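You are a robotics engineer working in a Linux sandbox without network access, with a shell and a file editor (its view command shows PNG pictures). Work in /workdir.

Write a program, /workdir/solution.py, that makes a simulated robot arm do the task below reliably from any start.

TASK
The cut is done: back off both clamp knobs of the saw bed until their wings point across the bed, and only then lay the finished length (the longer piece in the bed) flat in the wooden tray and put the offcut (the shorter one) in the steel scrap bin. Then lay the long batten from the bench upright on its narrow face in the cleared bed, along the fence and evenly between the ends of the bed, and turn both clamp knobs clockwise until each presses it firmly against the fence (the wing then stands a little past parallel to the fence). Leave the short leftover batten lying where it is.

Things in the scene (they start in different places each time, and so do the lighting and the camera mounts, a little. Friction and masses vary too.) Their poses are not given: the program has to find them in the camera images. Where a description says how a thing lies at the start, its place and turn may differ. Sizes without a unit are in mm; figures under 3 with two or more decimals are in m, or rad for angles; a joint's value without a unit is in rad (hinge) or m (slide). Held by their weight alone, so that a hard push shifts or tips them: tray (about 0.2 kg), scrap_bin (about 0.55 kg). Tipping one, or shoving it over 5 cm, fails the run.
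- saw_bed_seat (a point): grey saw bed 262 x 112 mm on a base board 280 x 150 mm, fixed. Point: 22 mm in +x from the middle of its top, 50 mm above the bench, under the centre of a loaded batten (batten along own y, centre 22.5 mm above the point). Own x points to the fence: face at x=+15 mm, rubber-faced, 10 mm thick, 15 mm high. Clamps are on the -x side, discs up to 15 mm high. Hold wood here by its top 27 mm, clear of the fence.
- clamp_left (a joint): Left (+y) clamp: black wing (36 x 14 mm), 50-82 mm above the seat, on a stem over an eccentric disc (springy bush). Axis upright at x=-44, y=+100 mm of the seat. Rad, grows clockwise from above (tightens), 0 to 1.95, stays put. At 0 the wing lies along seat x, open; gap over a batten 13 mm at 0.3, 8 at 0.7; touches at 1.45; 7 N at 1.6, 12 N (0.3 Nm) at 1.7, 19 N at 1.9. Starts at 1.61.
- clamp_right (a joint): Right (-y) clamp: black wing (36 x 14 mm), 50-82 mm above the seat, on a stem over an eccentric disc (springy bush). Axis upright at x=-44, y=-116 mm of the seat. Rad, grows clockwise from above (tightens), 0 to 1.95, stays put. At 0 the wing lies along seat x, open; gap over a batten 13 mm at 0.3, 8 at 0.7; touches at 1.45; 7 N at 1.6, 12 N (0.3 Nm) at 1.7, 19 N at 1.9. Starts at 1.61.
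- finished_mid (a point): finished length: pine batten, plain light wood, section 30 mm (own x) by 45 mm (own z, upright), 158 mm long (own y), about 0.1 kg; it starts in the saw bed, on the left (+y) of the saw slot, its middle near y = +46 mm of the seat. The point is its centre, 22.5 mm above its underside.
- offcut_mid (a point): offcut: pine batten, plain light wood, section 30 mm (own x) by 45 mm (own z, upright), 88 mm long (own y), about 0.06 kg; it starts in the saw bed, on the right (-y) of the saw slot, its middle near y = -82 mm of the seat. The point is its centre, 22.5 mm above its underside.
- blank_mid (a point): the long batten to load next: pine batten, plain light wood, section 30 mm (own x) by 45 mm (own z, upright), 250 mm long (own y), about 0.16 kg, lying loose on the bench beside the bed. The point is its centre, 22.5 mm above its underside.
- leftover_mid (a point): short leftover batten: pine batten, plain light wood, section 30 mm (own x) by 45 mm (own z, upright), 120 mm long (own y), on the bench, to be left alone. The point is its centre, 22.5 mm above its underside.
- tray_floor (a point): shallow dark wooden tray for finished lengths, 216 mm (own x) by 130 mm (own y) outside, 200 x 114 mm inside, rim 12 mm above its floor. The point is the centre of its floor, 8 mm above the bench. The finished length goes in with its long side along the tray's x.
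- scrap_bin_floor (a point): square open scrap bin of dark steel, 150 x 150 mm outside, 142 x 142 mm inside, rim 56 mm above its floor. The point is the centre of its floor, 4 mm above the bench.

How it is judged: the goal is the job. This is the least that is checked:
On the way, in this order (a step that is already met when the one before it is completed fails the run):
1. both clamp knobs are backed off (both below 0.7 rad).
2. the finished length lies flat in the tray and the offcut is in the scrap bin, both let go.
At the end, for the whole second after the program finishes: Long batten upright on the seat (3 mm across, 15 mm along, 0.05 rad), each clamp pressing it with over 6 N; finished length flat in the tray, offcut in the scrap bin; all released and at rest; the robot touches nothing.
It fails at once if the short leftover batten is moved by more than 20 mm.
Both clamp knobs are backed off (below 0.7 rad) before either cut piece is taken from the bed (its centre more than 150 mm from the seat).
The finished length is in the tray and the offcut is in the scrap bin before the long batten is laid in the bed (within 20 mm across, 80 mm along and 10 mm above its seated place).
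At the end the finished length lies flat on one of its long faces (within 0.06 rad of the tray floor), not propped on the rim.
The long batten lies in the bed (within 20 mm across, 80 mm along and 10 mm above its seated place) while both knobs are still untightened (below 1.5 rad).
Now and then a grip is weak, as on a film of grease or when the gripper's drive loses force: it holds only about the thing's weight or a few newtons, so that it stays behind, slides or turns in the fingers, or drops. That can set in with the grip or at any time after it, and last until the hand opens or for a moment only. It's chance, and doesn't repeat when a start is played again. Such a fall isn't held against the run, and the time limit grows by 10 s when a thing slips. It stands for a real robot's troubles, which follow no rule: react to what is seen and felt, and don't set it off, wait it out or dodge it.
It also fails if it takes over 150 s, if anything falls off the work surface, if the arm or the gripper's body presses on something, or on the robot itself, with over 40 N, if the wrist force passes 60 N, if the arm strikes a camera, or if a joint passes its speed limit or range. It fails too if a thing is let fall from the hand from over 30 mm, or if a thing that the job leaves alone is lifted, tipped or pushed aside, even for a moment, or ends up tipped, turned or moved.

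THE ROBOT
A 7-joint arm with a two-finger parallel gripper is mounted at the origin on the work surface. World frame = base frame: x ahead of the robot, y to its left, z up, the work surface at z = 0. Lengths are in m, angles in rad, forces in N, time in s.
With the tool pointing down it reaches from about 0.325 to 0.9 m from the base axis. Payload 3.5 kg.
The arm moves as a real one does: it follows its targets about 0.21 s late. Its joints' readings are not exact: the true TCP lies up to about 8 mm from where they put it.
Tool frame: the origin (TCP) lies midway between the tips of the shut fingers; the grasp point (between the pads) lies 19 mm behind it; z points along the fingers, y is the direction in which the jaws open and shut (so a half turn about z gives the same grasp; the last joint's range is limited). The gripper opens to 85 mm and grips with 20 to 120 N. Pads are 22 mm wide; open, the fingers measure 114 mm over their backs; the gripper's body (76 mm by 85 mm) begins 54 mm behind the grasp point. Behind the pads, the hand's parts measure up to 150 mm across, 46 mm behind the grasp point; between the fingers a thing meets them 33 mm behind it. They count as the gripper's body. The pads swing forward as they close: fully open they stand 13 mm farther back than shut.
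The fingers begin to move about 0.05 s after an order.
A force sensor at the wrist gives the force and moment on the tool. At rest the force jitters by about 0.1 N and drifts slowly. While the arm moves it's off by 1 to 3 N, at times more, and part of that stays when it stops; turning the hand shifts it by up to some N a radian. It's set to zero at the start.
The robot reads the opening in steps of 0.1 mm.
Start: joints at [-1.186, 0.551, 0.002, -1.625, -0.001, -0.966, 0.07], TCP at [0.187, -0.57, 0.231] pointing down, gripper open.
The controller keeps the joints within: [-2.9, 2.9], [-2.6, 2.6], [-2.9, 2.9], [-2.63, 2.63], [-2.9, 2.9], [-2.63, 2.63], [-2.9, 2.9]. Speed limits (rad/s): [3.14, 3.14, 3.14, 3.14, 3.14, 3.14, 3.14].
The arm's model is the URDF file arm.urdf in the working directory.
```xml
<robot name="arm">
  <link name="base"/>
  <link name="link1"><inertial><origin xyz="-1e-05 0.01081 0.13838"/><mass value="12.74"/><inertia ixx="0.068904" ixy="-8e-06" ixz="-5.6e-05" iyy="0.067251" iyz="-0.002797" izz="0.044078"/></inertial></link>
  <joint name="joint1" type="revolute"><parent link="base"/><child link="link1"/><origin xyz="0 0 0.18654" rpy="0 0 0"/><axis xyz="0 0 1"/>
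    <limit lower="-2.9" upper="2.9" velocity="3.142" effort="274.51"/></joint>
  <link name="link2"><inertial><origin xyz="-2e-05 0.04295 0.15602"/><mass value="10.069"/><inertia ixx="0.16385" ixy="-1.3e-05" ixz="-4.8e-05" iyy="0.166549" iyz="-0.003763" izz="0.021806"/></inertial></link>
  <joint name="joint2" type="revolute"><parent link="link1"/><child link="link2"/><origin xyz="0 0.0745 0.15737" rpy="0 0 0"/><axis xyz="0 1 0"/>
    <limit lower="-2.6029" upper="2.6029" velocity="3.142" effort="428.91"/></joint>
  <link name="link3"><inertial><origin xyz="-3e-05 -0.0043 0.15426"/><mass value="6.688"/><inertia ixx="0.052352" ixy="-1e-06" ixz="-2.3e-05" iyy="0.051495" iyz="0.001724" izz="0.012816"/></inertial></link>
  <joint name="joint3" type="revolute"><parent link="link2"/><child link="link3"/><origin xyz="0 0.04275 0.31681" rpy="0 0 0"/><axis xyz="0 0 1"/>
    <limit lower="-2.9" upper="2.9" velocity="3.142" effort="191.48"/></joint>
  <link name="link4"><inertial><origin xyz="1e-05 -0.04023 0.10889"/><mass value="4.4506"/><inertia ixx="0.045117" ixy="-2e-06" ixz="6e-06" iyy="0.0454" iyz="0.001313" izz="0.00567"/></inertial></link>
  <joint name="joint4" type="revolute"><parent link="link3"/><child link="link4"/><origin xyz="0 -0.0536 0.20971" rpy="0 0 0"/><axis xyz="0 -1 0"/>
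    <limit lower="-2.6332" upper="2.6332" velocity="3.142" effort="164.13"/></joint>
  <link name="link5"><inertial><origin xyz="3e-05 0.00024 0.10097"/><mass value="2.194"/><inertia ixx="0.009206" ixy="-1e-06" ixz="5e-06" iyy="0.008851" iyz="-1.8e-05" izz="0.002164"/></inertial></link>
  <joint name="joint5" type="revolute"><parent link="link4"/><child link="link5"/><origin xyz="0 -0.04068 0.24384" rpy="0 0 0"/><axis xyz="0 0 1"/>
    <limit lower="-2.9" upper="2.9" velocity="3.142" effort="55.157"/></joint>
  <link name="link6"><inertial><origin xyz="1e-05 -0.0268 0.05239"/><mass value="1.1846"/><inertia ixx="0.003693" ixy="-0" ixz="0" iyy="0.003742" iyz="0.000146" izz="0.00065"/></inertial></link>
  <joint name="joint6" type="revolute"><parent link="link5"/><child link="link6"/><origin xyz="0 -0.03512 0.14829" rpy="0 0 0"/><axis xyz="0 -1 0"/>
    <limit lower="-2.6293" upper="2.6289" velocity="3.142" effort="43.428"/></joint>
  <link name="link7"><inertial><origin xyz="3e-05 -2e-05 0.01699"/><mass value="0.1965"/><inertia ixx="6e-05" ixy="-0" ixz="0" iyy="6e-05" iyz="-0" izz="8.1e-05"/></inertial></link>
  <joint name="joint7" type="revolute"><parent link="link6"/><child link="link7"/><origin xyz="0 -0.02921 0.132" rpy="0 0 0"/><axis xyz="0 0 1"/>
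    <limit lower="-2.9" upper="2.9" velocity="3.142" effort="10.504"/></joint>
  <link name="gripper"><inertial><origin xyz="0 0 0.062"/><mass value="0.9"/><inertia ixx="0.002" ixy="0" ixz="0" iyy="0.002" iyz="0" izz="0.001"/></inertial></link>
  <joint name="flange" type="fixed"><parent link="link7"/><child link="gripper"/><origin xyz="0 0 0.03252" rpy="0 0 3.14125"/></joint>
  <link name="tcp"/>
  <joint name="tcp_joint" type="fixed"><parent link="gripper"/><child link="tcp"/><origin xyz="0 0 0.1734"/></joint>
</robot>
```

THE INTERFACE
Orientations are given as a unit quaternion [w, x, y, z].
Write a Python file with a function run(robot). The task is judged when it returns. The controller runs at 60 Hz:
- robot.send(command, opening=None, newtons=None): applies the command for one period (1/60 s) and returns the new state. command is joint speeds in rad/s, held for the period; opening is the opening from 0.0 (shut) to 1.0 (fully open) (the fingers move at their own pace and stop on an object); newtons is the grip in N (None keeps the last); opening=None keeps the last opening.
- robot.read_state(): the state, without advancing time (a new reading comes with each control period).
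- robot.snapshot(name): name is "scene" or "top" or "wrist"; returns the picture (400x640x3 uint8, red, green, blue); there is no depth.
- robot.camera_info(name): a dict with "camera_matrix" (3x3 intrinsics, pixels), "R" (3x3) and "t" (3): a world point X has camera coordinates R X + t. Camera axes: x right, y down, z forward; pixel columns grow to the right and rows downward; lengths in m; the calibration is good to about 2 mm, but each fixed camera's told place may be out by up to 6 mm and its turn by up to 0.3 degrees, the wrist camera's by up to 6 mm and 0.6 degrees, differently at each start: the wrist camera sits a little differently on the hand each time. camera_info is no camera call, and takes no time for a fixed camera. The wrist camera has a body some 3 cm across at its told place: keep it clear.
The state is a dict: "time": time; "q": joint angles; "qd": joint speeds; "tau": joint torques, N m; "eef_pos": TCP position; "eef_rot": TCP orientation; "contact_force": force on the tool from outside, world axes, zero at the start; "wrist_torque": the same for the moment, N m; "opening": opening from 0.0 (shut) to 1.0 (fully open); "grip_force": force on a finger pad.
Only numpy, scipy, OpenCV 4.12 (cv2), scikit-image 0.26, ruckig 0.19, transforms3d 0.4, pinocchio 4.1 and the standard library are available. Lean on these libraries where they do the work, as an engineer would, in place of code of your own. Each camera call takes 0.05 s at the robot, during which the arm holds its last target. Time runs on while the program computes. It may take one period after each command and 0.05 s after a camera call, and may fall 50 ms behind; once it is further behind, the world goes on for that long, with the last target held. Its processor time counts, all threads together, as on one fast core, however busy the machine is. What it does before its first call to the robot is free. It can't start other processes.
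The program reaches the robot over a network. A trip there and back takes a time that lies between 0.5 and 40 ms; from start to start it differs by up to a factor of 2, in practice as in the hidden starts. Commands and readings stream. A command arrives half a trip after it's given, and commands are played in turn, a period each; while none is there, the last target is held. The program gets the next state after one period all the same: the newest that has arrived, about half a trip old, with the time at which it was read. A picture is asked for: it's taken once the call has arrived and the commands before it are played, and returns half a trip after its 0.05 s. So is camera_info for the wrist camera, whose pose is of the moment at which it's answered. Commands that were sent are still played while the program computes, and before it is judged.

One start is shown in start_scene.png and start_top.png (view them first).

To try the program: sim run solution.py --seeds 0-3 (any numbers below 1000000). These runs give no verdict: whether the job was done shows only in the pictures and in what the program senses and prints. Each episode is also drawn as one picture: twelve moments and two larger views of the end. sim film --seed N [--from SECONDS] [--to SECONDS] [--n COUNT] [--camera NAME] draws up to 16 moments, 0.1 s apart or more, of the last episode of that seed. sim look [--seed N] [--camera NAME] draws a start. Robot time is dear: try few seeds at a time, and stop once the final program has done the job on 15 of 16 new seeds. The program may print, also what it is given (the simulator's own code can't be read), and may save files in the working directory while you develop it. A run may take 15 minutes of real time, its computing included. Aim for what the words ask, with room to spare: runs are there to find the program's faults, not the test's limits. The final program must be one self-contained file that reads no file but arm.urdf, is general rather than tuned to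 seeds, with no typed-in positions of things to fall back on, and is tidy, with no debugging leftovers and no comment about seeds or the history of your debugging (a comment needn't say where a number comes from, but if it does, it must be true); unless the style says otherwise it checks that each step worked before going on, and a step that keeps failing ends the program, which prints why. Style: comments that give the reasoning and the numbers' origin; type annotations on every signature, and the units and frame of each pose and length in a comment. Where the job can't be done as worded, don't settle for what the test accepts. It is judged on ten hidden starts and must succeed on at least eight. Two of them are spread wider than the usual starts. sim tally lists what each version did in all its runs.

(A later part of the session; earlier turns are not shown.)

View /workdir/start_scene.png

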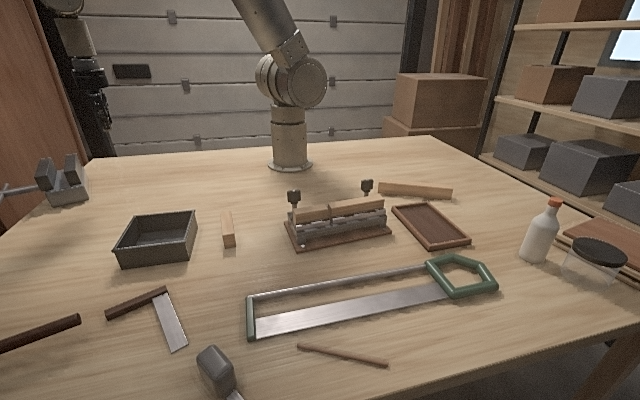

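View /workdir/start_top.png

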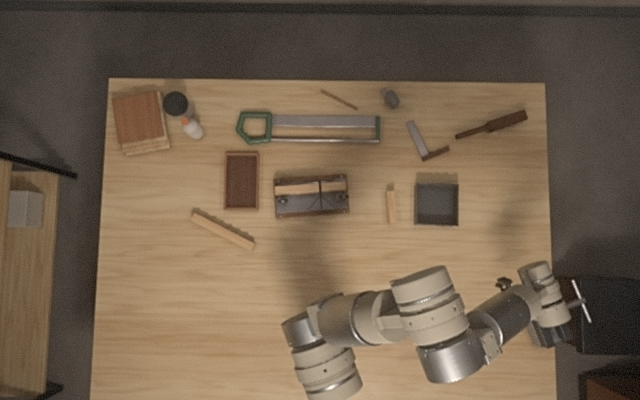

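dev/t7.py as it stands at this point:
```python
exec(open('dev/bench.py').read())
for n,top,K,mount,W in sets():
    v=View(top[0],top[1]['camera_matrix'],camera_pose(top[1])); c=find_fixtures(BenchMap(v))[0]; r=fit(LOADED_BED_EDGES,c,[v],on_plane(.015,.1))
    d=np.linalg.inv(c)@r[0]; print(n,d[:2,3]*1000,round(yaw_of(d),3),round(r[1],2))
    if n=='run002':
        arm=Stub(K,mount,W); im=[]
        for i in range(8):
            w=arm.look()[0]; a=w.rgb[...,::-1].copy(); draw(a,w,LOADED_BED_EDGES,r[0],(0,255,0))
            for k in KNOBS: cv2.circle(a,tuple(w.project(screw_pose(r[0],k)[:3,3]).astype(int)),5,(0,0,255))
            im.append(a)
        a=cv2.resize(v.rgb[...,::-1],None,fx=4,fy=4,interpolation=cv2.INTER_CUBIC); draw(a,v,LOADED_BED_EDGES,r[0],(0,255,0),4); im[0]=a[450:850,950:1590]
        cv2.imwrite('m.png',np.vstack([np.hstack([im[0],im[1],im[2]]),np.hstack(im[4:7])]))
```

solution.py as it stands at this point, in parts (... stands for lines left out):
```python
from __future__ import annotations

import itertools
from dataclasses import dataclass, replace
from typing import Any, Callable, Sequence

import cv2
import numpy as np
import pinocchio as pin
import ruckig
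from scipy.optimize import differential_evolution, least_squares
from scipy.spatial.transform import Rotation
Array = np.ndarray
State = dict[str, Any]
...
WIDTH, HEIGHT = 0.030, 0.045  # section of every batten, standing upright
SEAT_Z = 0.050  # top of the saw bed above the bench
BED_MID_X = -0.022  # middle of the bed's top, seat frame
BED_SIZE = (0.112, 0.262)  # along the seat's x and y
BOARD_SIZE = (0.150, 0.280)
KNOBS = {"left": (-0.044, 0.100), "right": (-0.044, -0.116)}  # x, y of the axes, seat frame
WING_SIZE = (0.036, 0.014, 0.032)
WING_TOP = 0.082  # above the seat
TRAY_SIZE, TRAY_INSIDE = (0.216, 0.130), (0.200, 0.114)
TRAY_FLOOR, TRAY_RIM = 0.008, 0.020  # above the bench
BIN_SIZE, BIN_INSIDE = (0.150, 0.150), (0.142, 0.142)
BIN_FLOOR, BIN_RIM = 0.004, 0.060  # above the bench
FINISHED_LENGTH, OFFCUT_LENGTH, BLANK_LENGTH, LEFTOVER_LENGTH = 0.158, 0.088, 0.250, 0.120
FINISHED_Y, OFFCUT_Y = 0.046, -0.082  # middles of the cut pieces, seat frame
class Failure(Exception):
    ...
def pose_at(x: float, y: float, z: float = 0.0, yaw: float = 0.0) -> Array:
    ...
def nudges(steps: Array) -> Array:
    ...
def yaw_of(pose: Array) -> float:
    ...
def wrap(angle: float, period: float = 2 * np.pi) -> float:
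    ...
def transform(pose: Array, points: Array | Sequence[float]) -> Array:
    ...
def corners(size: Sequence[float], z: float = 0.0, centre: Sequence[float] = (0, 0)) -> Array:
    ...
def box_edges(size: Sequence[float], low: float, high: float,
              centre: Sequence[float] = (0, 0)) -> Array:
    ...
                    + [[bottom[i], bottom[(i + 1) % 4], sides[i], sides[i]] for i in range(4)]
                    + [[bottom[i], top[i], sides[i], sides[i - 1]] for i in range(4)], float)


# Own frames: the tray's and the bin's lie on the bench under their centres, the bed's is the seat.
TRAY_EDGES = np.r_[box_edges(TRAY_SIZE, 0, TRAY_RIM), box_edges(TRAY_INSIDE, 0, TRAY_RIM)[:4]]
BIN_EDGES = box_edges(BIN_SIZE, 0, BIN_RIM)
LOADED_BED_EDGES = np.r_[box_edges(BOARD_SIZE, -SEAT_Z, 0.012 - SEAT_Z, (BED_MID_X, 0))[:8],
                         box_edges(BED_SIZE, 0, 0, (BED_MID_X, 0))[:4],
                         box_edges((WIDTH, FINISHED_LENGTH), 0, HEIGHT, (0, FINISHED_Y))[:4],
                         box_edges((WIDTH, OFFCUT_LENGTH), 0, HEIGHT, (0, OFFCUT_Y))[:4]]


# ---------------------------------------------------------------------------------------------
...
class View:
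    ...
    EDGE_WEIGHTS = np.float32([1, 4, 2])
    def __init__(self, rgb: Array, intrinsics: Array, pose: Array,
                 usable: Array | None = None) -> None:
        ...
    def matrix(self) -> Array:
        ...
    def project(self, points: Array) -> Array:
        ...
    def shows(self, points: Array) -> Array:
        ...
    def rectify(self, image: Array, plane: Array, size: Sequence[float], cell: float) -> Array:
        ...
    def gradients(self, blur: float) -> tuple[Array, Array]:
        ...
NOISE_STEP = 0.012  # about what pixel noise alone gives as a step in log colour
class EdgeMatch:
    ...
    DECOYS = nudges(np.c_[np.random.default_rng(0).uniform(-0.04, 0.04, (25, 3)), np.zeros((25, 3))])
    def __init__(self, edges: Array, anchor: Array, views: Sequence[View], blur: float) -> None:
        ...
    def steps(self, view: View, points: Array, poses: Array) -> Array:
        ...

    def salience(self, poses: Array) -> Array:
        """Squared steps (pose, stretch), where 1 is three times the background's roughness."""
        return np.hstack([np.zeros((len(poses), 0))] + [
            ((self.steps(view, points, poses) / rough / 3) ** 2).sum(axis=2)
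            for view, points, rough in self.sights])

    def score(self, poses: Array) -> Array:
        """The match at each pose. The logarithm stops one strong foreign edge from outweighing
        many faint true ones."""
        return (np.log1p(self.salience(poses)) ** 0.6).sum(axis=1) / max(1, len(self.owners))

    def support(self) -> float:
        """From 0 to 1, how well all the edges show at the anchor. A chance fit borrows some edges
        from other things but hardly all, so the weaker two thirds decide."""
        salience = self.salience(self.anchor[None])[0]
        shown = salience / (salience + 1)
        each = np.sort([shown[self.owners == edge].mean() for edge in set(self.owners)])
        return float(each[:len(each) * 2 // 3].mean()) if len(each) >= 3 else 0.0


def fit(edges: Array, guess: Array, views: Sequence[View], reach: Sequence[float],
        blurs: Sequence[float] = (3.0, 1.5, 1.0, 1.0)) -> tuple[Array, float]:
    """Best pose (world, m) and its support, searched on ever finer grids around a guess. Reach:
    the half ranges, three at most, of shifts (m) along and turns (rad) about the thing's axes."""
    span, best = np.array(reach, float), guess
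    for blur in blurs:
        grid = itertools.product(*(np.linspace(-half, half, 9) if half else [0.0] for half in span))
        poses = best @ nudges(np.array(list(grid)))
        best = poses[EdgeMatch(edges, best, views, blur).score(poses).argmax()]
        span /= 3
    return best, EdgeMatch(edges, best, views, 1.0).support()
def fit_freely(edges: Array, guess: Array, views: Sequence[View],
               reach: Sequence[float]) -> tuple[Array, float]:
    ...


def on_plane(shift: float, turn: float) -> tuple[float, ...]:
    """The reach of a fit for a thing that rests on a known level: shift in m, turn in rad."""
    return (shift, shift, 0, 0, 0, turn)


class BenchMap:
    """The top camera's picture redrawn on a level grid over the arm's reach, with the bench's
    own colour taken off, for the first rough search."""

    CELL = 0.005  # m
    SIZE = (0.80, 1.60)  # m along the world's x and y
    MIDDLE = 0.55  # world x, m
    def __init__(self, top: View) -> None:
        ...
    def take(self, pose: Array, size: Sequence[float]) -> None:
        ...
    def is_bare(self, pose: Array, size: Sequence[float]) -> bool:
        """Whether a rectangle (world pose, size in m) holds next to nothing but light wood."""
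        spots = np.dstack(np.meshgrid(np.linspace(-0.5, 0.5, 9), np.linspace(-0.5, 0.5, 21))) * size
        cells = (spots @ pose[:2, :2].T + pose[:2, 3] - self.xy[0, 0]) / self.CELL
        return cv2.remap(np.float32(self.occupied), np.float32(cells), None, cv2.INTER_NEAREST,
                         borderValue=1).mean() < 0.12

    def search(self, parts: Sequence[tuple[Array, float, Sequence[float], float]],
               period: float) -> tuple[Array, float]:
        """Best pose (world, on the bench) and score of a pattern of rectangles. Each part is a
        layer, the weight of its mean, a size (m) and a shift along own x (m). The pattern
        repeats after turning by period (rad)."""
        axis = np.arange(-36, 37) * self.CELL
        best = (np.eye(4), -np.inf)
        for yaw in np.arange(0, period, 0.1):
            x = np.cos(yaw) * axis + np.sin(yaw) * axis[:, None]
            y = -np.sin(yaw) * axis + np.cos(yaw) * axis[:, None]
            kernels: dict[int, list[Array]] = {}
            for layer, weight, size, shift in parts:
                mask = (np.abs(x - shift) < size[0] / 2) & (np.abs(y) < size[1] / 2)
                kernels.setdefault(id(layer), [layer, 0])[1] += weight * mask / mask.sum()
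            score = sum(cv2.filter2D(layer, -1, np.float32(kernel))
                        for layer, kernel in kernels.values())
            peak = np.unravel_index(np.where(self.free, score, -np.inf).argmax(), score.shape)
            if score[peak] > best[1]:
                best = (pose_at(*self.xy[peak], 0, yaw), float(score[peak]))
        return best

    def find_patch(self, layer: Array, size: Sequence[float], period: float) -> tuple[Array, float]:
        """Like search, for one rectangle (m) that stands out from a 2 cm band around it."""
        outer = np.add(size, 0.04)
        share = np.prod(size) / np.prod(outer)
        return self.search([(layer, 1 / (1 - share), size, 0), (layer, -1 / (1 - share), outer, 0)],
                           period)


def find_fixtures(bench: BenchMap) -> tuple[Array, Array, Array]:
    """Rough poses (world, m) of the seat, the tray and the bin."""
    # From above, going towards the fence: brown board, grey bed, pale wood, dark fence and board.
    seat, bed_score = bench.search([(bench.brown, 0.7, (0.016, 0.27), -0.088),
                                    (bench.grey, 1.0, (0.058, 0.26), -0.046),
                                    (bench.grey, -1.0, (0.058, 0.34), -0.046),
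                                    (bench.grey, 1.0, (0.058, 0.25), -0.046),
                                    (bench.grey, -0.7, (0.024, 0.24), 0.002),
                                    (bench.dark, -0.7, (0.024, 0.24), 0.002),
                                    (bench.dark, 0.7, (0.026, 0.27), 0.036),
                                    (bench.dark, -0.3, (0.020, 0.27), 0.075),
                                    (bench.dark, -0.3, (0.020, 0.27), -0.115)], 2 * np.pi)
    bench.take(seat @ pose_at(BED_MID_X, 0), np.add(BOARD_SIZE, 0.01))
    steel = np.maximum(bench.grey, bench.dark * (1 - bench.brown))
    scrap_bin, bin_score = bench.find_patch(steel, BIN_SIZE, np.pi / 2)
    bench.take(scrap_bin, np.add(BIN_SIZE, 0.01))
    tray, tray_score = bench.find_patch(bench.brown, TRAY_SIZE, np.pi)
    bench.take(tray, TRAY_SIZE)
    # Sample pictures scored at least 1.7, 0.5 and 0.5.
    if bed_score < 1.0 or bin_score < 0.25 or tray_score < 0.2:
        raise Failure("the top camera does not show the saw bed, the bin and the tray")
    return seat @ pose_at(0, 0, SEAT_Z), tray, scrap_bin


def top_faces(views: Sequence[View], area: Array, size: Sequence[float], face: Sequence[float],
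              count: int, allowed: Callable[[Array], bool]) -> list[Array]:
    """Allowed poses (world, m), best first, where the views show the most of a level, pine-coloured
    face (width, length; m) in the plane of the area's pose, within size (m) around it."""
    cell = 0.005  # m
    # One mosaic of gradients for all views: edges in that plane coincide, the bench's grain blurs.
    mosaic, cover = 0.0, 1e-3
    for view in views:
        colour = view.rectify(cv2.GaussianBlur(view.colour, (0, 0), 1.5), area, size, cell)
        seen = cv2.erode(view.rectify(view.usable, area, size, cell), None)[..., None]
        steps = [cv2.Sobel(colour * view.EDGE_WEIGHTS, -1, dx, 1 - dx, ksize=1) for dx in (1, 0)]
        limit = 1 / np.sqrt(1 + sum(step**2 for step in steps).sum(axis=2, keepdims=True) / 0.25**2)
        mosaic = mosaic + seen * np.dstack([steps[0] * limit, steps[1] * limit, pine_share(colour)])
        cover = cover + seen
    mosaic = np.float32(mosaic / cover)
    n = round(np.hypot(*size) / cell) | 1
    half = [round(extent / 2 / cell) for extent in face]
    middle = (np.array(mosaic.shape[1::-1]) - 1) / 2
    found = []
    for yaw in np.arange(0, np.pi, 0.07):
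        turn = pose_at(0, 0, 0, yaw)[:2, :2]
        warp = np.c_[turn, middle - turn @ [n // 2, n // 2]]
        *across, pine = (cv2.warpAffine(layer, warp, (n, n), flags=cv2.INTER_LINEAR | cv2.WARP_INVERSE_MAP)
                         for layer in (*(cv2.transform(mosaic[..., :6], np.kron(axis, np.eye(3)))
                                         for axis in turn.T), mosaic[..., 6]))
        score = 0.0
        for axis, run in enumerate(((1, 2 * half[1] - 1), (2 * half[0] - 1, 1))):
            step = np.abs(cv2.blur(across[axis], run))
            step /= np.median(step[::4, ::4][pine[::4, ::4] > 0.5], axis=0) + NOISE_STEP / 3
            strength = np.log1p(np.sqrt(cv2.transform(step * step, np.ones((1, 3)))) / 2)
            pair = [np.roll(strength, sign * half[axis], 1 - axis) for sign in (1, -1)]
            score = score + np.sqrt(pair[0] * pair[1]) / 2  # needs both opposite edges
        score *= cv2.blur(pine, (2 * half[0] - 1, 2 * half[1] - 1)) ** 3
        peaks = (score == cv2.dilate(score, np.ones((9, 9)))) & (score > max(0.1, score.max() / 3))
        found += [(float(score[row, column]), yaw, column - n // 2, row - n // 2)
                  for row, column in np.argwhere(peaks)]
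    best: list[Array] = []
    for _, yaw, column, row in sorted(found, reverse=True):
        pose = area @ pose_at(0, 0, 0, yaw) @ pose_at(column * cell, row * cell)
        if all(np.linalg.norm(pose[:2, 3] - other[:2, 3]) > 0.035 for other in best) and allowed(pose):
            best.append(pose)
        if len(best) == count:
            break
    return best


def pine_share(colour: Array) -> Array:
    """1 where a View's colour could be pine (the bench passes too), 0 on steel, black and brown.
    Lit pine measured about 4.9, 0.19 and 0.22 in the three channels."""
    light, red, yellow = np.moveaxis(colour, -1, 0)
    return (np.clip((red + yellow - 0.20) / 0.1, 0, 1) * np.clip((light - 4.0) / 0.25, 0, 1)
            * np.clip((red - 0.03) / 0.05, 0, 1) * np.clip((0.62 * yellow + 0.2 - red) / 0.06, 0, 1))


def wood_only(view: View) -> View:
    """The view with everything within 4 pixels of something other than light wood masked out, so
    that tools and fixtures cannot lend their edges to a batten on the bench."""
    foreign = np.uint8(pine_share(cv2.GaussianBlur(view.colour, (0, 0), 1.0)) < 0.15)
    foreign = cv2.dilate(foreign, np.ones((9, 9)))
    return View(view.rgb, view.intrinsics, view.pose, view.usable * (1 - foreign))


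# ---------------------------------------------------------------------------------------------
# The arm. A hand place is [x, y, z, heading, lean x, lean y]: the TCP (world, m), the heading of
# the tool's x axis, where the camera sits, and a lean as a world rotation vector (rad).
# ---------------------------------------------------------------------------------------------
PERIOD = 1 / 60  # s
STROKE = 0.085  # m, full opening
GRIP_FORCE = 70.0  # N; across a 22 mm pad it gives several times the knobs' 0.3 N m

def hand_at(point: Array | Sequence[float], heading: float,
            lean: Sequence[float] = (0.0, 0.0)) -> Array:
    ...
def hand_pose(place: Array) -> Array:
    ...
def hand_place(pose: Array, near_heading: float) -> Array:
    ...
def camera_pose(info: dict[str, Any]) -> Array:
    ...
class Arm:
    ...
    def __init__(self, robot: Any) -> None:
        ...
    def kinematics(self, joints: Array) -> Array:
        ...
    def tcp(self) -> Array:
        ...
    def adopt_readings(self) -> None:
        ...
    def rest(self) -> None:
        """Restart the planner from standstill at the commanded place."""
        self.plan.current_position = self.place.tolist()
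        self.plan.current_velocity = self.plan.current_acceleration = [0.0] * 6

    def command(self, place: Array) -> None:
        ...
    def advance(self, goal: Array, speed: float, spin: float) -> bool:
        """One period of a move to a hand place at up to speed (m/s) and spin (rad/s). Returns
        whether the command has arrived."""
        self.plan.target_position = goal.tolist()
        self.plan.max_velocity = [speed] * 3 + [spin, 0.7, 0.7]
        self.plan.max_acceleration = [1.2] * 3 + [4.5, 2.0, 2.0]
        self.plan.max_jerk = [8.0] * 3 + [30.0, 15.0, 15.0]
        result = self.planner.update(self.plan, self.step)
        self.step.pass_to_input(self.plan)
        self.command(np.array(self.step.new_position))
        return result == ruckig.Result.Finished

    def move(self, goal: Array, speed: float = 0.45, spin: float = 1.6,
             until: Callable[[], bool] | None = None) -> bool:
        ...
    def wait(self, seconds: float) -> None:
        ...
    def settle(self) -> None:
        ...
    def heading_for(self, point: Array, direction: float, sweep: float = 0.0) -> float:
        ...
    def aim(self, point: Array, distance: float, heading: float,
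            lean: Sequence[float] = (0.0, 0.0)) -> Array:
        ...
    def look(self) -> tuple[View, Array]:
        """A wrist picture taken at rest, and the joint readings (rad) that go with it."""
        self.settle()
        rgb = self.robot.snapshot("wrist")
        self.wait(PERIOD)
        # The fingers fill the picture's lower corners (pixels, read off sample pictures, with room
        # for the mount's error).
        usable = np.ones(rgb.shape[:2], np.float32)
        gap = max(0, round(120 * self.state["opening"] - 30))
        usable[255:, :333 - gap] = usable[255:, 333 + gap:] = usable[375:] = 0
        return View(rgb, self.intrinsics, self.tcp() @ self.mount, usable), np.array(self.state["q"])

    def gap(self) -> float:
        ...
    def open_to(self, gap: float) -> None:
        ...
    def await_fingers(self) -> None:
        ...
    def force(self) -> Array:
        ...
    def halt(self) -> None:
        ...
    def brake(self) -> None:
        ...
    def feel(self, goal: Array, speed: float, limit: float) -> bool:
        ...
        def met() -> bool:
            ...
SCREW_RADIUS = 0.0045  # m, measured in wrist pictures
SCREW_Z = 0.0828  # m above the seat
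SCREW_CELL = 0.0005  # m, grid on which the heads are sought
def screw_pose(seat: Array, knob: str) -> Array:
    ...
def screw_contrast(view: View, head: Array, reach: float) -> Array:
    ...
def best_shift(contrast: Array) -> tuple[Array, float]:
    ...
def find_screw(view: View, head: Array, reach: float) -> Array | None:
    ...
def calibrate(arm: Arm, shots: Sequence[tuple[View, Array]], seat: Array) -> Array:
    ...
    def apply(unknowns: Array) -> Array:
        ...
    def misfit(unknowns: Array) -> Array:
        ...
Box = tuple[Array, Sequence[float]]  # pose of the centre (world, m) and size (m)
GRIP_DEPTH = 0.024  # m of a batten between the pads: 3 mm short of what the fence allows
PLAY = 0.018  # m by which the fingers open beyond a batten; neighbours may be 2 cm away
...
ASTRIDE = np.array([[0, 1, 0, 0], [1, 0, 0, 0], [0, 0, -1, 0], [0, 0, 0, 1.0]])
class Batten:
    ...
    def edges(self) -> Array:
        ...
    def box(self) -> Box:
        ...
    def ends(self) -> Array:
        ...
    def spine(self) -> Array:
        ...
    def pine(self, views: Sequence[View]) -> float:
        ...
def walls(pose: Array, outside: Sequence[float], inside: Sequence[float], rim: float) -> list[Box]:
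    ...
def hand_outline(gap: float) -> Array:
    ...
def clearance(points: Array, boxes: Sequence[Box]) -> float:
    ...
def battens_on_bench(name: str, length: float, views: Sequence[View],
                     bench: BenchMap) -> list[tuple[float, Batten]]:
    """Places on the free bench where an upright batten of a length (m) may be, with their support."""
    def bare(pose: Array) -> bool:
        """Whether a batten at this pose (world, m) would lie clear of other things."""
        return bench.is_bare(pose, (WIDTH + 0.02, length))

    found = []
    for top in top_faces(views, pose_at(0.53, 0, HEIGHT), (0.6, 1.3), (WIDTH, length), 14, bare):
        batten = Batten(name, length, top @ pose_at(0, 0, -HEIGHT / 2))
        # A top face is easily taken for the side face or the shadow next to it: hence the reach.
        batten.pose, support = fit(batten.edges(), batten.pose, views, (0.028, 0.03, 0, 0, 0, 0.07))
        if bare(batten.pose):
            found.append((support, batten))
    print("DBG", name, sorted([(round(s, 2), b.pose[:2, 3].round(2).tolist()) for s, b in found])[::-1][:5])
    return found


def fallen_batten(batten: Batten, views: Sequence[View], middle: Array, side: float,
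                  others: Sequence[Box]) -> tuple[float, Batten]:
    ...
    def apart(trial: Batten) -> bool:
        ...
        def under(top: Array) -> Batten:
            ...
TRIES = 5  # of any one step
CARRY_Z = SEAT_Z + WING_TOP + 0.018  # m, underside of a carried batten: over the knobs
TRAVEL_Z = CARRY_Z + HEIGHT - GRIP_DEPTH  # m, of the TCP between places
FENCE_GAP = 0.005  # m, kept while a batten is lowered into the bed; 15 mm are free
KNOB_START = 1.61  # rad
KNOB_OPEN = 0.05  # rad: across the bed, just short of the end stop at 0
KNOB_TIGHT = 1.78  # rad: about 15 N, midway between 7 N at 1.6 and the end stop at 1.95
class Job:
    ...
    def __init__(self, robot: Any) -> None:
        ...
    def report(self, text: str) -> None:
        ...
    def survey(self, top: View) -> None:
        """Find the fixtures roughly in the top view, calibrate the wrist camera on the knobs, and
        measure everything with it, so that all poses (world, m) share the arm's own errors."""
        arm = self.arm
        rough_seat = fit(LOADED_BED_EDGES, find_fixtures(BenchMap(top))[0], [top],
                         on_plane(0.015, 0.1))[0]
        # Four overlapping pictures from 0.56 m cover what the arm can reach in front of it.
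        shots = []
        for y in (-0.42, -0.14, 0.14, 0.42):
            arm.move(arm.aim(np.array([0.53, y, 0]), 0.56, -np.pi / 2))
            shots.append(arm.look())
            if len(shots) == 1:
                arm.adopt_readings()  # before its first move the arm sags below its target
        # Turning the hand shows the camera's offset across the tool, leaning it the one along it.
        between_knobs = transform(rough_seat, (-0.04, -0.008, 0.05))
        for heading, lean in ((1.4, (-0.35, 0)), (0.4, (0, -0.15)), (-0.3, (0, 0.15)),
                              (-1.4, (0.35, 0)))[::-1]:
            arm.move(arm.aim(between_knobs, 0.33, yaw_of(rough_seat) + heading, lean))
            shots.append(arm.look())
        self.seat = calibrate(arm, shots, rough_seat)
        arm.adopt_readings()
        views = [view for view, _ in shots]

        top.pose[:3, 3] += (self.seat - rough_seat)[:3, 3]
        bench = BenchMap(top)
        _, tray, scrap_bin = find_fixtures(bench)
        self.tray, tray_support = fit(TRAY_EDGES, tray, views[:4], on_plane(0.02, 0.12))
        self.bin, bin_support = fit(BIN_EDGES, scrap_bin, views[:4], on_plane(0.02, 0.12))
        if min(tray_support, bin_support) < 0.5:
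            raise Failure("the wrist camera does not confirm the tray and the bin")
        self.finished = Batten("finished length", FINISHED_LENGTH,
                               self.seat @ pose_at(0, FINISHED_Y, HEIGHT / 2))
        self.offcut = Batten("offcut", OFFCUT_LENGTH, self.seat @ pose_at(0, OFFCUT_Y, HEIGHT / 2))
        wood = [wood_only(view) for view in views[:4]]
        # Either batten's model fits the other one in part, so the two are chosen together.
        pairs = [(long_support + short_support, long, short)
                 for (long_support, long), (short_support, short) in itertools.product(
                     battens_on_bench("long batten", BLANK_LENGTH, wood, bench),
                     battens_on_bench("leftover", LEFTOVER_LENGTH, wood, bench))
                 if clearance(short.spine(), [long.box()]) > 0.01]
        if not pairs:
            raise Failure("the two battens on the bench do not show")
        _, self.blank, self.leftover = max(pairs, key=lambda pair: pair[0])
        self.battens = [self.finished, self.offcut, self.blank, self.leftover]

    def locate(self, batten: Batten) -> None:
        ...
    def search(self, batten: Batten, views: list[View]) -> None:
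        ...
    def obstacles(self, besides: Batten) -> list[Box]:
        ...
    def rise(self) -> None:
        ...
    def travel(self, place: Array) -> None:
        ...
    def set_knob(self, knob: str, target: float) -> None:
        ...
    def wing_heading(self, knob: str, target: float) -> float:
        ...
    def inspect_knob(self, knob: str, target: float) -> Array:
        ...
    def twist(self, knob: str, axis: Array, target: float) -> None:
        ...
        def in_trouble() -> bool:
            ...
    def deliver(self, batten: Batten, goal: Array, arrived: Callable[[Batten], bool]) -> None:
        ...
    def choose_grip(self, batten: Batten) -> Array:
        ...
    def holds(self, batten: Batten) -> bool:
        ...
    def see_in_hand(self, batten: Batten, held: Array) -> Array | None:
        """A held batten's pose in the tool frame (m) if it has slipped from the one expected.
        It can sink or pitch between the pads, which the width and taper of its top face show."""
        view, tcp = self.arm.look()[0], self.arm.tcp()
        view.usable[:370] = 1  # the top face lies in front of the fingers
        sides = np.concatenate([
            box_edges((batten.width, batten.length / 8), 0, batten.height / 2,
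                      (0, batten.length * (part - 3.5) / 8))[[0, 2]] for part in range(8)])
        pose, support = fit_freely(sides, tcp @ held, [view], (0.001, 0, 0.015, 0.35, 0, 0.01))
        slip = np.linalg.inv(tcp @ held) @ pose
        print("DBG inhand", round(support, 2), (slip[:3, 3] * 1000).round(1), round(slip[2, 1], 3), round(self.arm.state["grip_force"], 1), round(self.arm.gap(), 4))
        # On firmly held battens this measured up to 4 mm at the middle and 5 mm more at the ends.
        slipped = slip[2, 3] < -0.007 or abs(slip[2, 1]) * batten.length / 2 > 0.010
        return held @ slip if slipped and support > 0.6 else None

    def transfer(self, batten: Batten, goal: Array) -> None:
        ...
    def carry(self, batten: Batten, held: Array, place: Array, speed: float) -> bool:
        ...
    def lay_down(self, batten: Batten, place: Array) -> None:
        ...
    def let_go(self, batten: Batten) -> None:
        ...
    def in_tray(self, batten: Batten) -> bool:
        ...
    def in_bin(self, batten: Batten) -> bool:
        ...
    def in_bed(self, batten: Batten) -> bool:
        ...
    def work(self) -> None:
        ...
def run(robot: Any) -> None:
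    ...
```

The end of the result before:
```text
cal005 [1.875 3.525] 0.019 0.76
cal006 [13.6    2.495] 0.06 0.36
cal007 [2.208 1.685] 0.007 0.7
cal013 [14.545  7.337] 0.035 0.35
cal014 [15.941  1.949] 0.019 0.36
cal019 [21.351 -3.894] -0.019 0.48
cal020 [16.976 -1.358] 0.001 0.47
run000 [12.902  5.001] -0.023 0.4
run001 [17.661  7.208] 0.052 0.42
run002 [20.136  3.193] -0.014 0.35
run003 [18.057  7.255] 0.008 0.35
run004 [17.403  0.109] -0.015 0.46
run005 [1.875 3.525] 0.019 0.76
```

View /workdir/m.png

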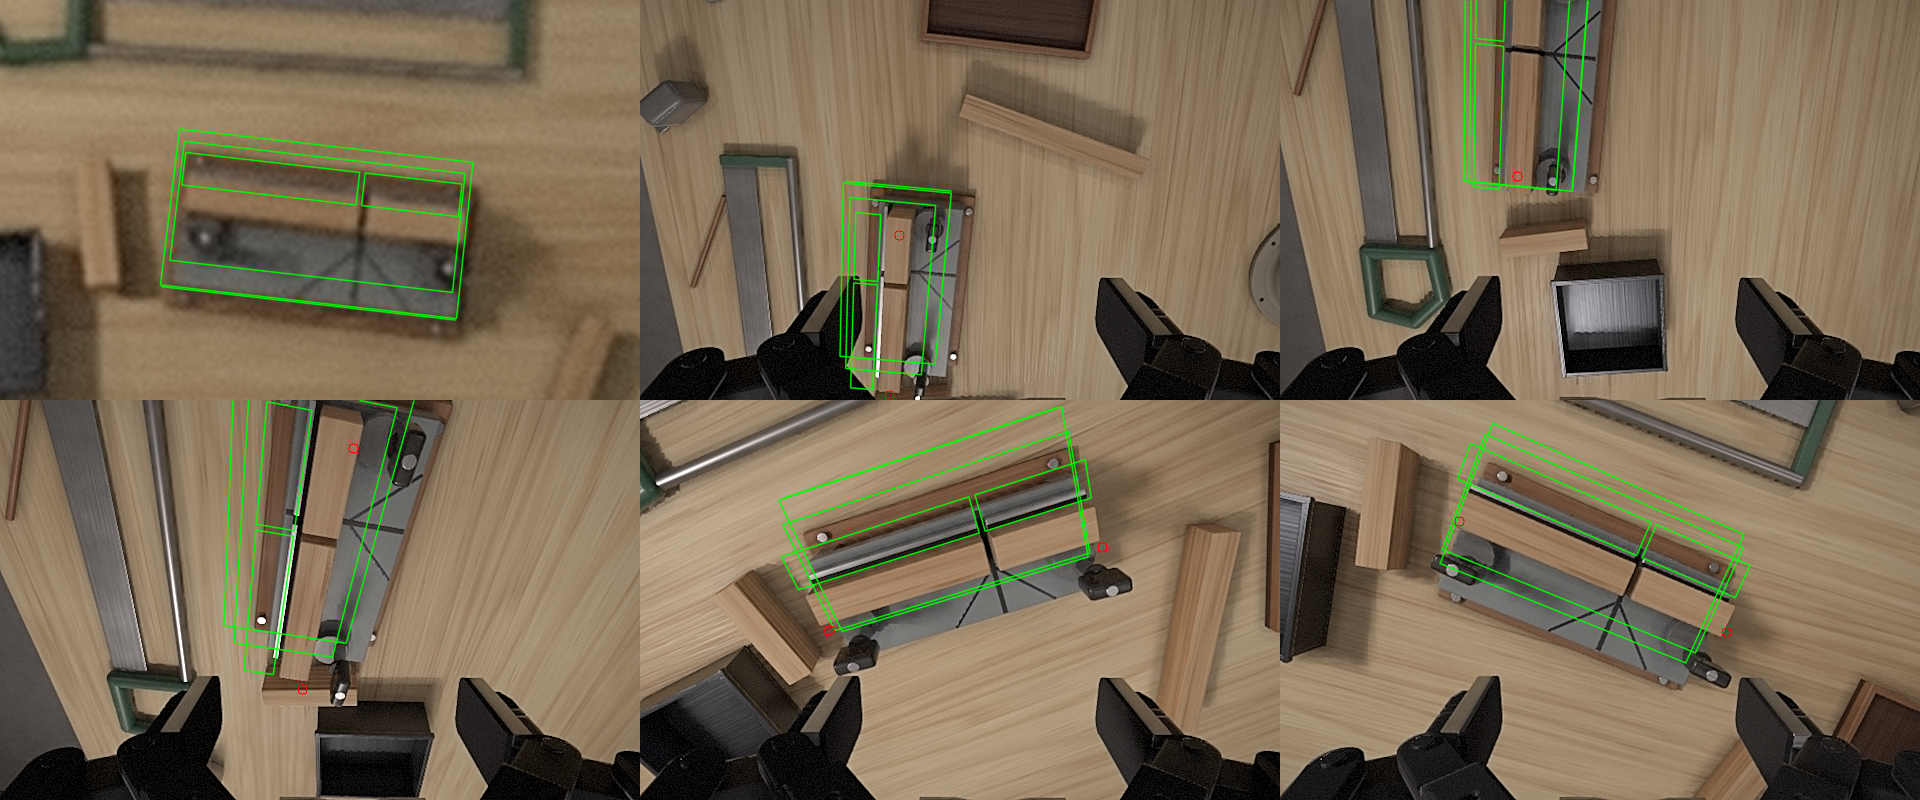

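```bash
cd /workdir; cat > dev/ed.py <<'E'
s=open('solution.py').read()
def rep(a,b,new):
    global s
    i=s.index(a); j=s.index(b,i); s=s[:i]+new+s[j:]
def sub(a,b):
    global s
    assert a in s,a; s=s.replace(a,b)
def save(): open('solution.py','w').write(s)
E
python3 - <<'E'
exec(open('dev/ed.py').read())
rep("LOADED_BED_EDGES =","\n\n# ----","")
rep("        rough_seat = fit(LOADED","        # Four overl","        rough_seat = find_fixtures(BenchMap(top))[0]\n")
rep("        axis = np.arange(-36, 37)","    def find_patch",'''        axis = np.arange(-36, 37) * self.CELL

        def best_at(yaw: float) -> tuple[Array, float]:
            """Best pose (world, m) and score with the pattern turned by yaw (rad)."""
            x = np.cos(yaw) * axis + np.sin(yaw) * axis[:, None]
            y = -np.sin(yaw) * axis + np.cos(yaw) * axis[:, None]
            score = 0.0
            for layer, rectangles in pattern:
                kernel = np.zeros(x.shape, np.float32)
                for weight, size, shift in rectangles:
                    mask = (np.abs(x - shift) < size[0] / 2) & (np.abs(y) < size[1] / 2)
                    kernel += weight * mask / mask.sum()
                score = score + cv2.filter2D(layer, -1, kernel)
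            peak = np.unravel_index(np.where(self.free, score, -np.inf).argmax(), score.shape)
            return pose_at(*self.xy[peak], 0, yaw), float(score[peak])

        rough = max(map(best_at, np.arange(0, period, 0.1)), key=itemgetter(1))[0]
        return max(map(best_at, yaw_of(rough) + np.linspace(-0.06, 0.06, 7)), key=itemgetter(1))

''')
rep("    def search(self, parts","        axis = np.arange(-36",'''    def search(self, pattern: Sequence[tuple[Array, Sequence[Patch]]],
               period: float) -> tuple[Array, float]:
        """Best pose (world, m, on the bench) and score of a pattern: layers, each with patches whose
        weighted means add up to the score. It repeats after turning by period (rad)."""
''')
rep("        return self.search([(layer, 1 /","def find_fixtures",'''        patches = [(1 / (1 - share), size, 0.0), (-1 / (1 - share), outer, 0.0)]
        return self.search([(layer, patches)], period)


''')
rep("    seat, bed_score = bench.search(","    bench.take(seat",'''    # The grey strip must also end where the bed does, which a saw blade's does not.
    seat, bed_score = bench.search(
        [(bench.brown, [(0.7, (0.016, 0.27), -0.088)]),
         (bench.grey, [(2.0, (0.058, 0.255), -0.046), (-1.0, (0.058, 0.34), -0.046),
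                       (-0.7, (0.024, 0.24), 0.002)]),
         (bench.dark, [(-0.3, (0.020, 0.27), -0.115), (-0.7, (0.024, 0.24), 0.002),
                       (0.7, (0.026, 0.27), 0.036), (-0.3, (0.020, 0.27), 0.075)])], 2 * np.pi)
''')
sub("class BenchMap:","Patch = tuple[float, Sequence[float], float]  # a weight, a size (m), a shift along own x (m)\n\n\nclass BenchMap:")
sub("from typing","from operator import itemgetter\nfrom typing")
# masks
sub("usable[255:, :333 - gap] = usable[255:, 333 + gap:] = usable[375:] = 0","usable[250:, :333 - gap] = usable[250:, 333 + gap:] = usable[355:] = 0")
sub("view.usable[:370] = 1","view.usable[:355] = 1")
sub("between_knobs = transform(rough_seat, (-0.04, -0.008, 0.05))","between_knobs = transform(rough_seat, (*np.mean(list(KNOBS.values()), axis=0), SCREW_Z))")
rep("        for heading, lean in ((1.4","            shots.append(arm.look())\n        self.seat",'''        for heading, lean in ((-1.4, (0.35, 0)), (-0.3, (0, 0.15)), (0.3, (0, -0.15)), (1.4, (-0.35, 0))):
            arm.move(arm.aim(between_knobs, 0.31, yaw_of(rough_seat) + heading, lean))
''')
rep("def wood_only","# -----",'''def wood_only(view: View) -> View:
    """The view with everything within 4 pixels of steel, black or dark brown masked out, so that
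    tools and fixtures cannot lend their edges to a batten on the bench."""
    colour = cv2.GaussianBlur(view.colour, (0, 0), 1.0)
    colour[..., 0] += 0.6  # a batten's shaded side is this much darker than pine_share allows
    foreign = cv2.morphologyEx(np.uint8(pine_share(colour) < 0.15), cv2.MORPH_OPEN, np.ones((3, 3)))
    foreign = cv2.dilate(foreign, np.ones((9, 9)))
    return View(view.rgb, view.intrinsics, view.pose, view.usable * (1 - foreign))


''')
rep("    def score(self, poses","def fit(",'''    def score(self, poses: Array) -> Array:
        """The match at each pose. It mostly counts the stretches that show at all, so that one
        strong foreign edge cannot outweigh many faint true ones; the logarithm sharpens the peak."""
        salience = self.salience(poses)
        worth = salience / (salience + 1) + LW * np.log1p(salience)
        return worth.sum(axis=1) / max(1, len(self.owners))

    def support(self) -> float:
        """From 0 to 1, how well all the edges show at the anchor. A chance fit borrows some edges
        from other things but hardly all, so the weaker two thirds decide. Each of the first four,
        the top face's, that is out of sight counts as weak."""
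        salience = self.salience(self.anchor[None])[0]
        shown = salience / (salience + 1)
        each = np.sort([shown[self.owners == edge].mean() if edge in self.owners else 0.3
                        for edge in set(self.owners) | {0, 1, 2, 3}])
        return float(each[:len(each) * 2 // 3].mean())


LW=0.1
''')
sub("> 0.035 for other in best)","> 0.012 for other in best)")
sub("(WIDTH, length), 14, bare)","(WIDTH, length), 40, bare)")
sub("(0.028, 0.03, 0, 0, 0, 0.07))","(0.008, 0.02, 0, 0, 0, 0.06), (1.5, 1.0, 1.0))")
sub("        # A top face is easily taken for the side face or the shadow next to it: hence the reach.\n","")
sub("cv2.dilate(score, np.ones((9, 9)))","cv2.dilate(score, np.ones((11, 5)))")
sub('''    print("DBG", name, sorted([(round(s, 2), b.pose[:2, 3].round(2).tolist()) for s, b in found])[::-1][:5])
''','''    DBG = []
    for i, (s, b) in sorted(enumerate(found), key=lambda x: -x[1][0]):
        if all(np.linalg.norm(b.pose[:2, 3] - p) > 0.006 for _, _, p in DBG): DBG.append((round(s, 2), i, b.pose[:2, 3].round(3).tolist()))
    print("DBG", name, DBG[:4])
''')
# planner robustness
sub('''        self.command(np.array(self.step.new_position))
        return result == ruckig.Result.Finished
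''','''        self.command(np.array(self.step.new_position))
        if result == ruckig.Result.Finished:
            self.rest()
        return result == ruckig.Result.Finished
''')
sub("        self.plan.target_position = goal.tolist()","        self.plan.target_position = goal.round(5).tolist()")
sub("        self.plan.current_position = self.place.tolist()","        # Rounded like the goals: ruckig fails on moves the size of a rounding error.\n        self.plan.current_position = self.place.round(5).tolist()")
save()
E
cat > dev/t8.py <<'E'
exec(open('dev/bench.py').read())
LW=float(sys.argv[1]); A=[]
for n,top,K,mount,W in sets(sys.argv[2] if len(sys.argv)>2 else '*'):
    if n=='cal005': continue
    print(n); t=time.process_time(); j=surveyed(top,K,mount,W); print('   time',round(time.process_time()-t,1))
E
python3 dev/t8.py 0.1 > o1 & python3 dev/t8.py 0.3 > o2; wait; cat o1; grep -e DBG -e ^cal -e ^run o2
```

```text
cal006
[0.04 0.11 0.08 0.21 0.08 0.04 0.07 0.2  0.04 0.09 0.07] [-2.4 -0.   3.5  4.5  1.7  5.5 -0.2 -2.2 -1.8  1.3 -1.   1.   1.1 -1.1  7.9 18.1]
DBG long batten [(0.86, 0, [0.609, 0.368]), (0.58, 3, [0.668, -0.263]), (0.41, 19, [0.635, 0.007]), (0.35, 7, [0.686, -0.264])]
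DBG leftover [(0.84, 0, [0.644, -0.131]), (0.63, 6, [0.62, 0.304]), (0.49, 7, [0.668, -0.2]), (0.46, 20, [0.647, -0.146])]
   time 3.1
cal007
[0.1  0.11 0.12 0.19 0.03 0.24 0.26 0.14 0.07 0.02 0.07] [ 1.7  1.3  0.6  7.6 -3.2  6.4 -0.1 -2.2 -1.7  1.8 -1.2  0.6  1.8  0.9  9.7  0.1]
DBG long batten [(0.65, 1, [0.446, 0.35]), (0.52, 13, [0.456, -0.136]), (0.51, 2, [0.55, -0.248]), (0.5, 17, [0.534, -0.147])]
DBG leftover [(0.65, 1, [0.501, -0.247]), (0.36, 25, [0.687, 0.404]), (0.29, 5, [0.359, 0.355]), (0.28, 24, [0.383, 0.342])]
   time 3.2
cal013
[0.05 0.18 0.12 0.08 0.13 0.33 0.31 0.21 0.17 0.19] [-2.7 -0.4  2.1 -3.  -5.3  0.6 -0.1 -2.1 -2.6  1.9 -0.8  0.2  0.4 -9.   1.7  8.2]
DBG long batten [(0.72, 6, [0.486, -0.299]), (0.35, 0, [0.497, -0.329]), (0.33, 7, [0.389, 0.185]), (0.31, 3, [0.46, 0.189])]
DBG leftover [(0.81, 1, [0.388, 0.185]), (0.68, 0, [0.397, 0.159]), (0.5, 3, [0.398, 0.173]), (0.5, 30, [0.55, -0.293])]
   time 3.2
cal014
[0.13 0.17 0.13 0.27 0.16 0.05 0.22 0.15 0.08 0.13 0.12] [-2.6 -1.8  0.   0.8  4.6  2.1 -0.  -2.8 -2.1  1.4 -0.4  1.   0.1  3.3  1.7  2.9]
DBG long batten [(0.78, 0, [0.422, -0.307]), (0.42, 9, [0.524, 0.163]), (0.41, 6, [0.409, -0.262]), (0.39, 15, [0.66, 0.464])]
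DBG leftover [(0.65, 0, [0.483, 0.289]), (0.43, 16, [0.484, 0.301]), (0.41, 22, [0.492, -0.34]), (0.37, 32, [0.359, -0.322])]
   time 3.1
cal019
[0.13 0.27 0.03 0.27 0.07 0.11 0.26 0.14 0.09 0.14 0.21] [ 2.5 -1.1 -0.8 -4.   0.5 -3.2  0.1 -1.6 -3.7  2.8 -0.8 -0.  -0.7 -5.5 -6.4 -5.6]
DBG long batten [(0.9, 0, [0.467, 0.152]), (0.59, 3, [0.474, 0.152]), (0.51, 8, [0.46, 0.153]), (0.41, 7, [0.434, -0.276])]
DBG leftover [(0.87, 0, [0.483, -0.288]), (0.69, 13, [0.46, 0.088]), (0.54, 9, [0.473, 0.217]), (0.44, 24, [0.428, -0.326])]
   time 3.1
cal020
[0.03 0.13 0.08 0.14 0.26 0.11 0.12 0.04 0.12 0.13 0.13] [-1.2  1.6  2.   8.8  3.2  4.1 -0.1 -3.7 -2.1  1.  -0.5  1.6  0.7  0.5  9.2 -5.7]
DBG long batten [(0.8, 0, [0.579, -0.343]), (0.43, 16, [0.52, 0.225]), (0.38, 25, [0.632, -0.427]), (0.38, 31, [0.555, 0.217])]
DBG leftover [(0.84, 0, [0.51, 0.227]), (0.56, 13, [0.8, -0.532]), (0.53, 9, [0.641, -0.36]), (0.44, 21, [0.689, -0.603])]
   time 3.0
run000
[0.16 0.25 0.06 0.15 0.21 0.09 0.12 0.19 0.13 0.21 0.18] [-2.8 -2.3  0.2  3.8  5.7  5.9 -0.1 -2.6 -2.5  1.3 -0.6  0.5  0.9 -3.1  7.9  5.5]
DBG long batten [(0.62, 0, [0.625, 0.325]), (0.53, 4, [0.423, -0.232]), (0.47, 33, [0.552, -0.243]), (0.42, 29, [0.429, -0.223])]
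DBG leftover [(0.86, 0, [0.487, -0.24]), (0.51, 3, [0.492, -0.232]), (0.39, 14, [0.623, 0.262]), (0.32, 13, [0.565, -0.265])]
   time 3.1
run001
[0.1  0.08 0.17 0.21 0.15 0.15 0.13 0.33 0.11 0.15] [ 3.7 -1.1  0.   4.6  0.3  5.3  0.1 -2.7 -2.8  2.  -1.   1.   1.5  2.3 -7.4  3.9]
DBG long batten [(0.85, 0, [0.609, -0.337]), (0.43, 4, [0.588, 0.289]), (0.35, 3, [0.496, 0.292]), (0.34, 9, [0.381, -0.283])]
DBG leftover [(0.81, 0, [0.531, 0.291]), (0.49, 3, [0.606, 0.267]), (0.46, 4, [0.628, -0.397]), (0.42, 7, [0.558, -0.156])]
   time 2.9
run002
[0.06 0.11 0.1  0.09 0.09 0.19 0.15 0.15] [ -1.1  -3.5  -2.2   0.3  -4.   -0.1  -0.1  -2.2  -1.9   1.6  -2.2   0.4   0.2 -11.6   4.5   3.6]
DBG long batten [(0.85, 0, [0.411, -0.199]), (0.47, 7, [0.408, -0.23]), (0.43, 4, [0.567, 0.221]), (0.43, 5, [0.422, -0.19])]
DBG leftover [(0.73, 1, [0.612, 0.226]), (0.57, 23, [0.475, -0.222]), (0.4, 0, [0.53, -0.192]), (0.4, 11, [0.602, 0.228])]
   time 2.9
run003
[0.05 0.05 0.11 0.09 0.1  0.19 0.17 0.13] [-1.3  0.2  2.5  2.4  3.5  4.8 -0.2 -2.7 -2.7  1.7 -2.   0.5  0.9 -0.3 10.7  7.7]
DBG long batten [(0.72, 0, [0.462, 0.272]), (0.57, 4, [0.446, 0.244]), (0.44, 2, [0.466, 0.277]), (0.38, 21, [0.57, -0.278])]
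DBG leftover [(0.79, 0, [0.531, -0.27]), (0.6, 9, [0.515, 0.235]), (0.46, 6, [0.355, 0.387]), (0.37, 15, [0.435, -0.541])]
   time 3.0
run004
[0.07 0.06 0.15 0.18 0.21 0.09 0.12 0.26 0.22 0.22 0.11] [ 0.   3.6 -4.6  4.5 -1.   6.8 -0.1 -2.9 -4.   1.4 -0.8  0.8  1.7  2.5  4.6 -0. ]
DBG long batten [(0.78, 0, [0.516, -0.184]), (0.43, 2, [0.524, -0.198]), (0.39, 1, [0.589, -0.519]), (0.38, 5, [0.581, -0.263])]
DBG leftover [(0.81, 0, [0.594, 0.294]), (0.48, 17, [0.594, 0.301]), (0.45, 7, [0.59, 0.28]), (0.43, 27, [0.593, 0.27])]
   time 2.9
run005
[0.02 0.07 0.11 0.13 0.05 0.17 0.23 0.21 0.16 0.14 0.1 ] [-1.9  5.1 -1.4  0.3 -0.9 -0.2 -0.2 -2.3 -1.5  2.1 -1.2  0.1 -0.1  1.2 11.1 15. ]
DBG long batten [(0.79, 0, [0.428, 0.301]), (0.52, 7, [0.436, 0.294]), (0.51, 5, [0.447, 0.286]), (0.45, 2, [0.446, 0.271])]
DBG leftover [(0.58, 21, [0.588, -0.199]), (0.44, 0, [0.594, -0.229]), (0.42, 8, [0.388, 0.247]), (0.4, 29, [0.485, 0.387])]
   time 3.0
cal006
DBG long batten [(0.86, 0, [0.609, 0.368]), (0.49, 3, [0.674, -0.266]), (0.44, 7, [0.687, -0.257]), (0.41, 19, [0.635, 0.007])]
DBG leftover [(0.84, 0, [0.644, -0.131]), (0.63, 6, [0.62, 0.304]), (0.47, 7, [0.668, -0.201]), (0.46, 20, [0.647, -0.146])]
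cal007
DBG long batten [(0.65, 1, [0.446, 0.35]), (0.52, 13, [0.456, -0.136]), (0.51, 2, [0.55, -0.248]), (0.35, 11, [0.421, 0.329])]
DBG leftover [(0.65, 1, [0.501, -0.247]), (0.36, 25, [0.687, 0.404]), (0.29, 5, [0.359, 0.355]), (0.28, 7, [0.355, 0.333])]
cal013
DBG long batten [(0.72, 7, [0.486, -0.299]), (0.35, 0, [0.497, -0.328]), (0.33, 8, [0.389, 0.185]), (0.31, 3, [0.46, 0.189])]
DBG leftover [(0.81, 1, [0.388, 0.185]), (0.68, 0, [0.397, 0.159]), (0.5, 3, [0.398, 0.173]), (0.5, 30, [0.55, -0.293])]
cal014
DBG long batten [(0.78, 0, [0.422, -0.307]), (0.42, 11, [0.524, 0.163]), (0.41, 19, [0.409, -0.262]), (0.38, 14, [0.482, -0.243])]
DBG leftover [(0.65, 0, [0.483, 0.289]), (0.43, 16, [0.484, 0.301]), (0.4, 22, [0.492, -0.34]), (0.37, 32, [0.359, -0.322])]
cal019
DBG long batten [(0.9, 0, [0.467, 0.152]), (0.58, 3, [0.474, 0.152]), (0.52, 7, [0.459, 0.153]), (0.39, 4, [0.482, -0.288])]
DBG leftover [(0.87, 0, [0.483, -0.288]), (0.69, 13, [0.46, 0.088]), (0.54, 9, [0.473, 0.217]), (0.39, 2, [0.479, -0.304])]
cal020
DBG long batten [(0.8, 0, [0.579, -0.343]), (0.42, 16, [0.52, 0.224]), (0.38, 18, [0.555, 0.217]), (0.38, 25, [0.632, -0.427])]
DBG leftover [(0.84, 0, [0.51, 0.227]), (0.56, 14, [0.8, -0.531]), (0.53, 10, [0.641, -0.36]), (0.44, 22, [0.689, -0.603])]
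run000
DBG long batten [(0.61, 0, [0.628, 0.325]), (0.54, 2, [0.553, -0.248]), (0.53, 4, [0.423, -0.232]), (0.43, 29, [0.429, -0.223])]
DBG leftover [(0.86, 0, [0.487, -0.24]), (0.51, 3, [0.492, -0.232]), (0.39, 13, [0.623, 0.262]), (0.34, 10, [0.509, -0.243])]
run001
DBG long batten [(0.85, 0, [0.609, -0.337]), (0.42, 4, [0.588, 0.289]), (0.35, 3, [0.496, 0.292]), (0.34, 9, [0.381, -0.283])]
DBG leftover [(0.81, 0, [0.531, 0.291]), (0.49, 3, [0.606, 0.267]), (0.45, 4, [0.629, -0.397]), (0.42, 7, [0.558, -0.155])]
run002
DBG long batten [(0.85, 0, [0.411, -0.199]), (0.43, 4, [0.567, 0.221]), (0.41, 7, [0.408, -0.23]), (0.39, 3, [0.7, 0.332])]
DBG leftover [(0.72, 1, [0.613, 0.226]), (0.57, 18, [0.473, -0.221]), (0.4, 12, [0.602, 0.228]), (0.4, 0, [0.53, -0.192])]
run003
DBG long batten [(0.72, 0, [0.462, 0.272]), (0.58, 4, [0.447, 0.243]), (0.38, 21, [0.57, -0.278]), (0.34, 12, [0.489, -0.262])]
DBG leftover [(0.78, 0, [0.531, -0.27]), (0.59, 9, [0.515, 0.235]), (0.42, 6, [0.355, 0.388]), (0.37, 14, [0.435, -0.541])]
run004
DBG long batten [(0.78, 0, [0.515, -0.184]), (0.43, 2, [0.523, -0.198]), (0.41, 1, [0.587, -0.519]), (0.38, 5, [0.581, -0.263])]
DBG leftover [(0.81, 0, [0.594, 0.294]), (0.48, 16, [0.594, 0.301]), (0.43, 26, [0.593, 0.27]), (0.42, 24, [0.594, 0.28])]
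run005
DBG long batten [(0.78, 0, [0.428, 0.301]), (0.51, 7, [0.437, 0.294]), (0.47, 5, [0.448, 0.286]), (0.43, 36, [0.411, -0.41])]
DBG leftover [(0.57, 20, [0.587, -0.199]), (0.44, 0, [0.594, -0.23]), (0.41, 8, [0.389, 0.249]), (0.4, 28, [0.485, 0.387])]
```

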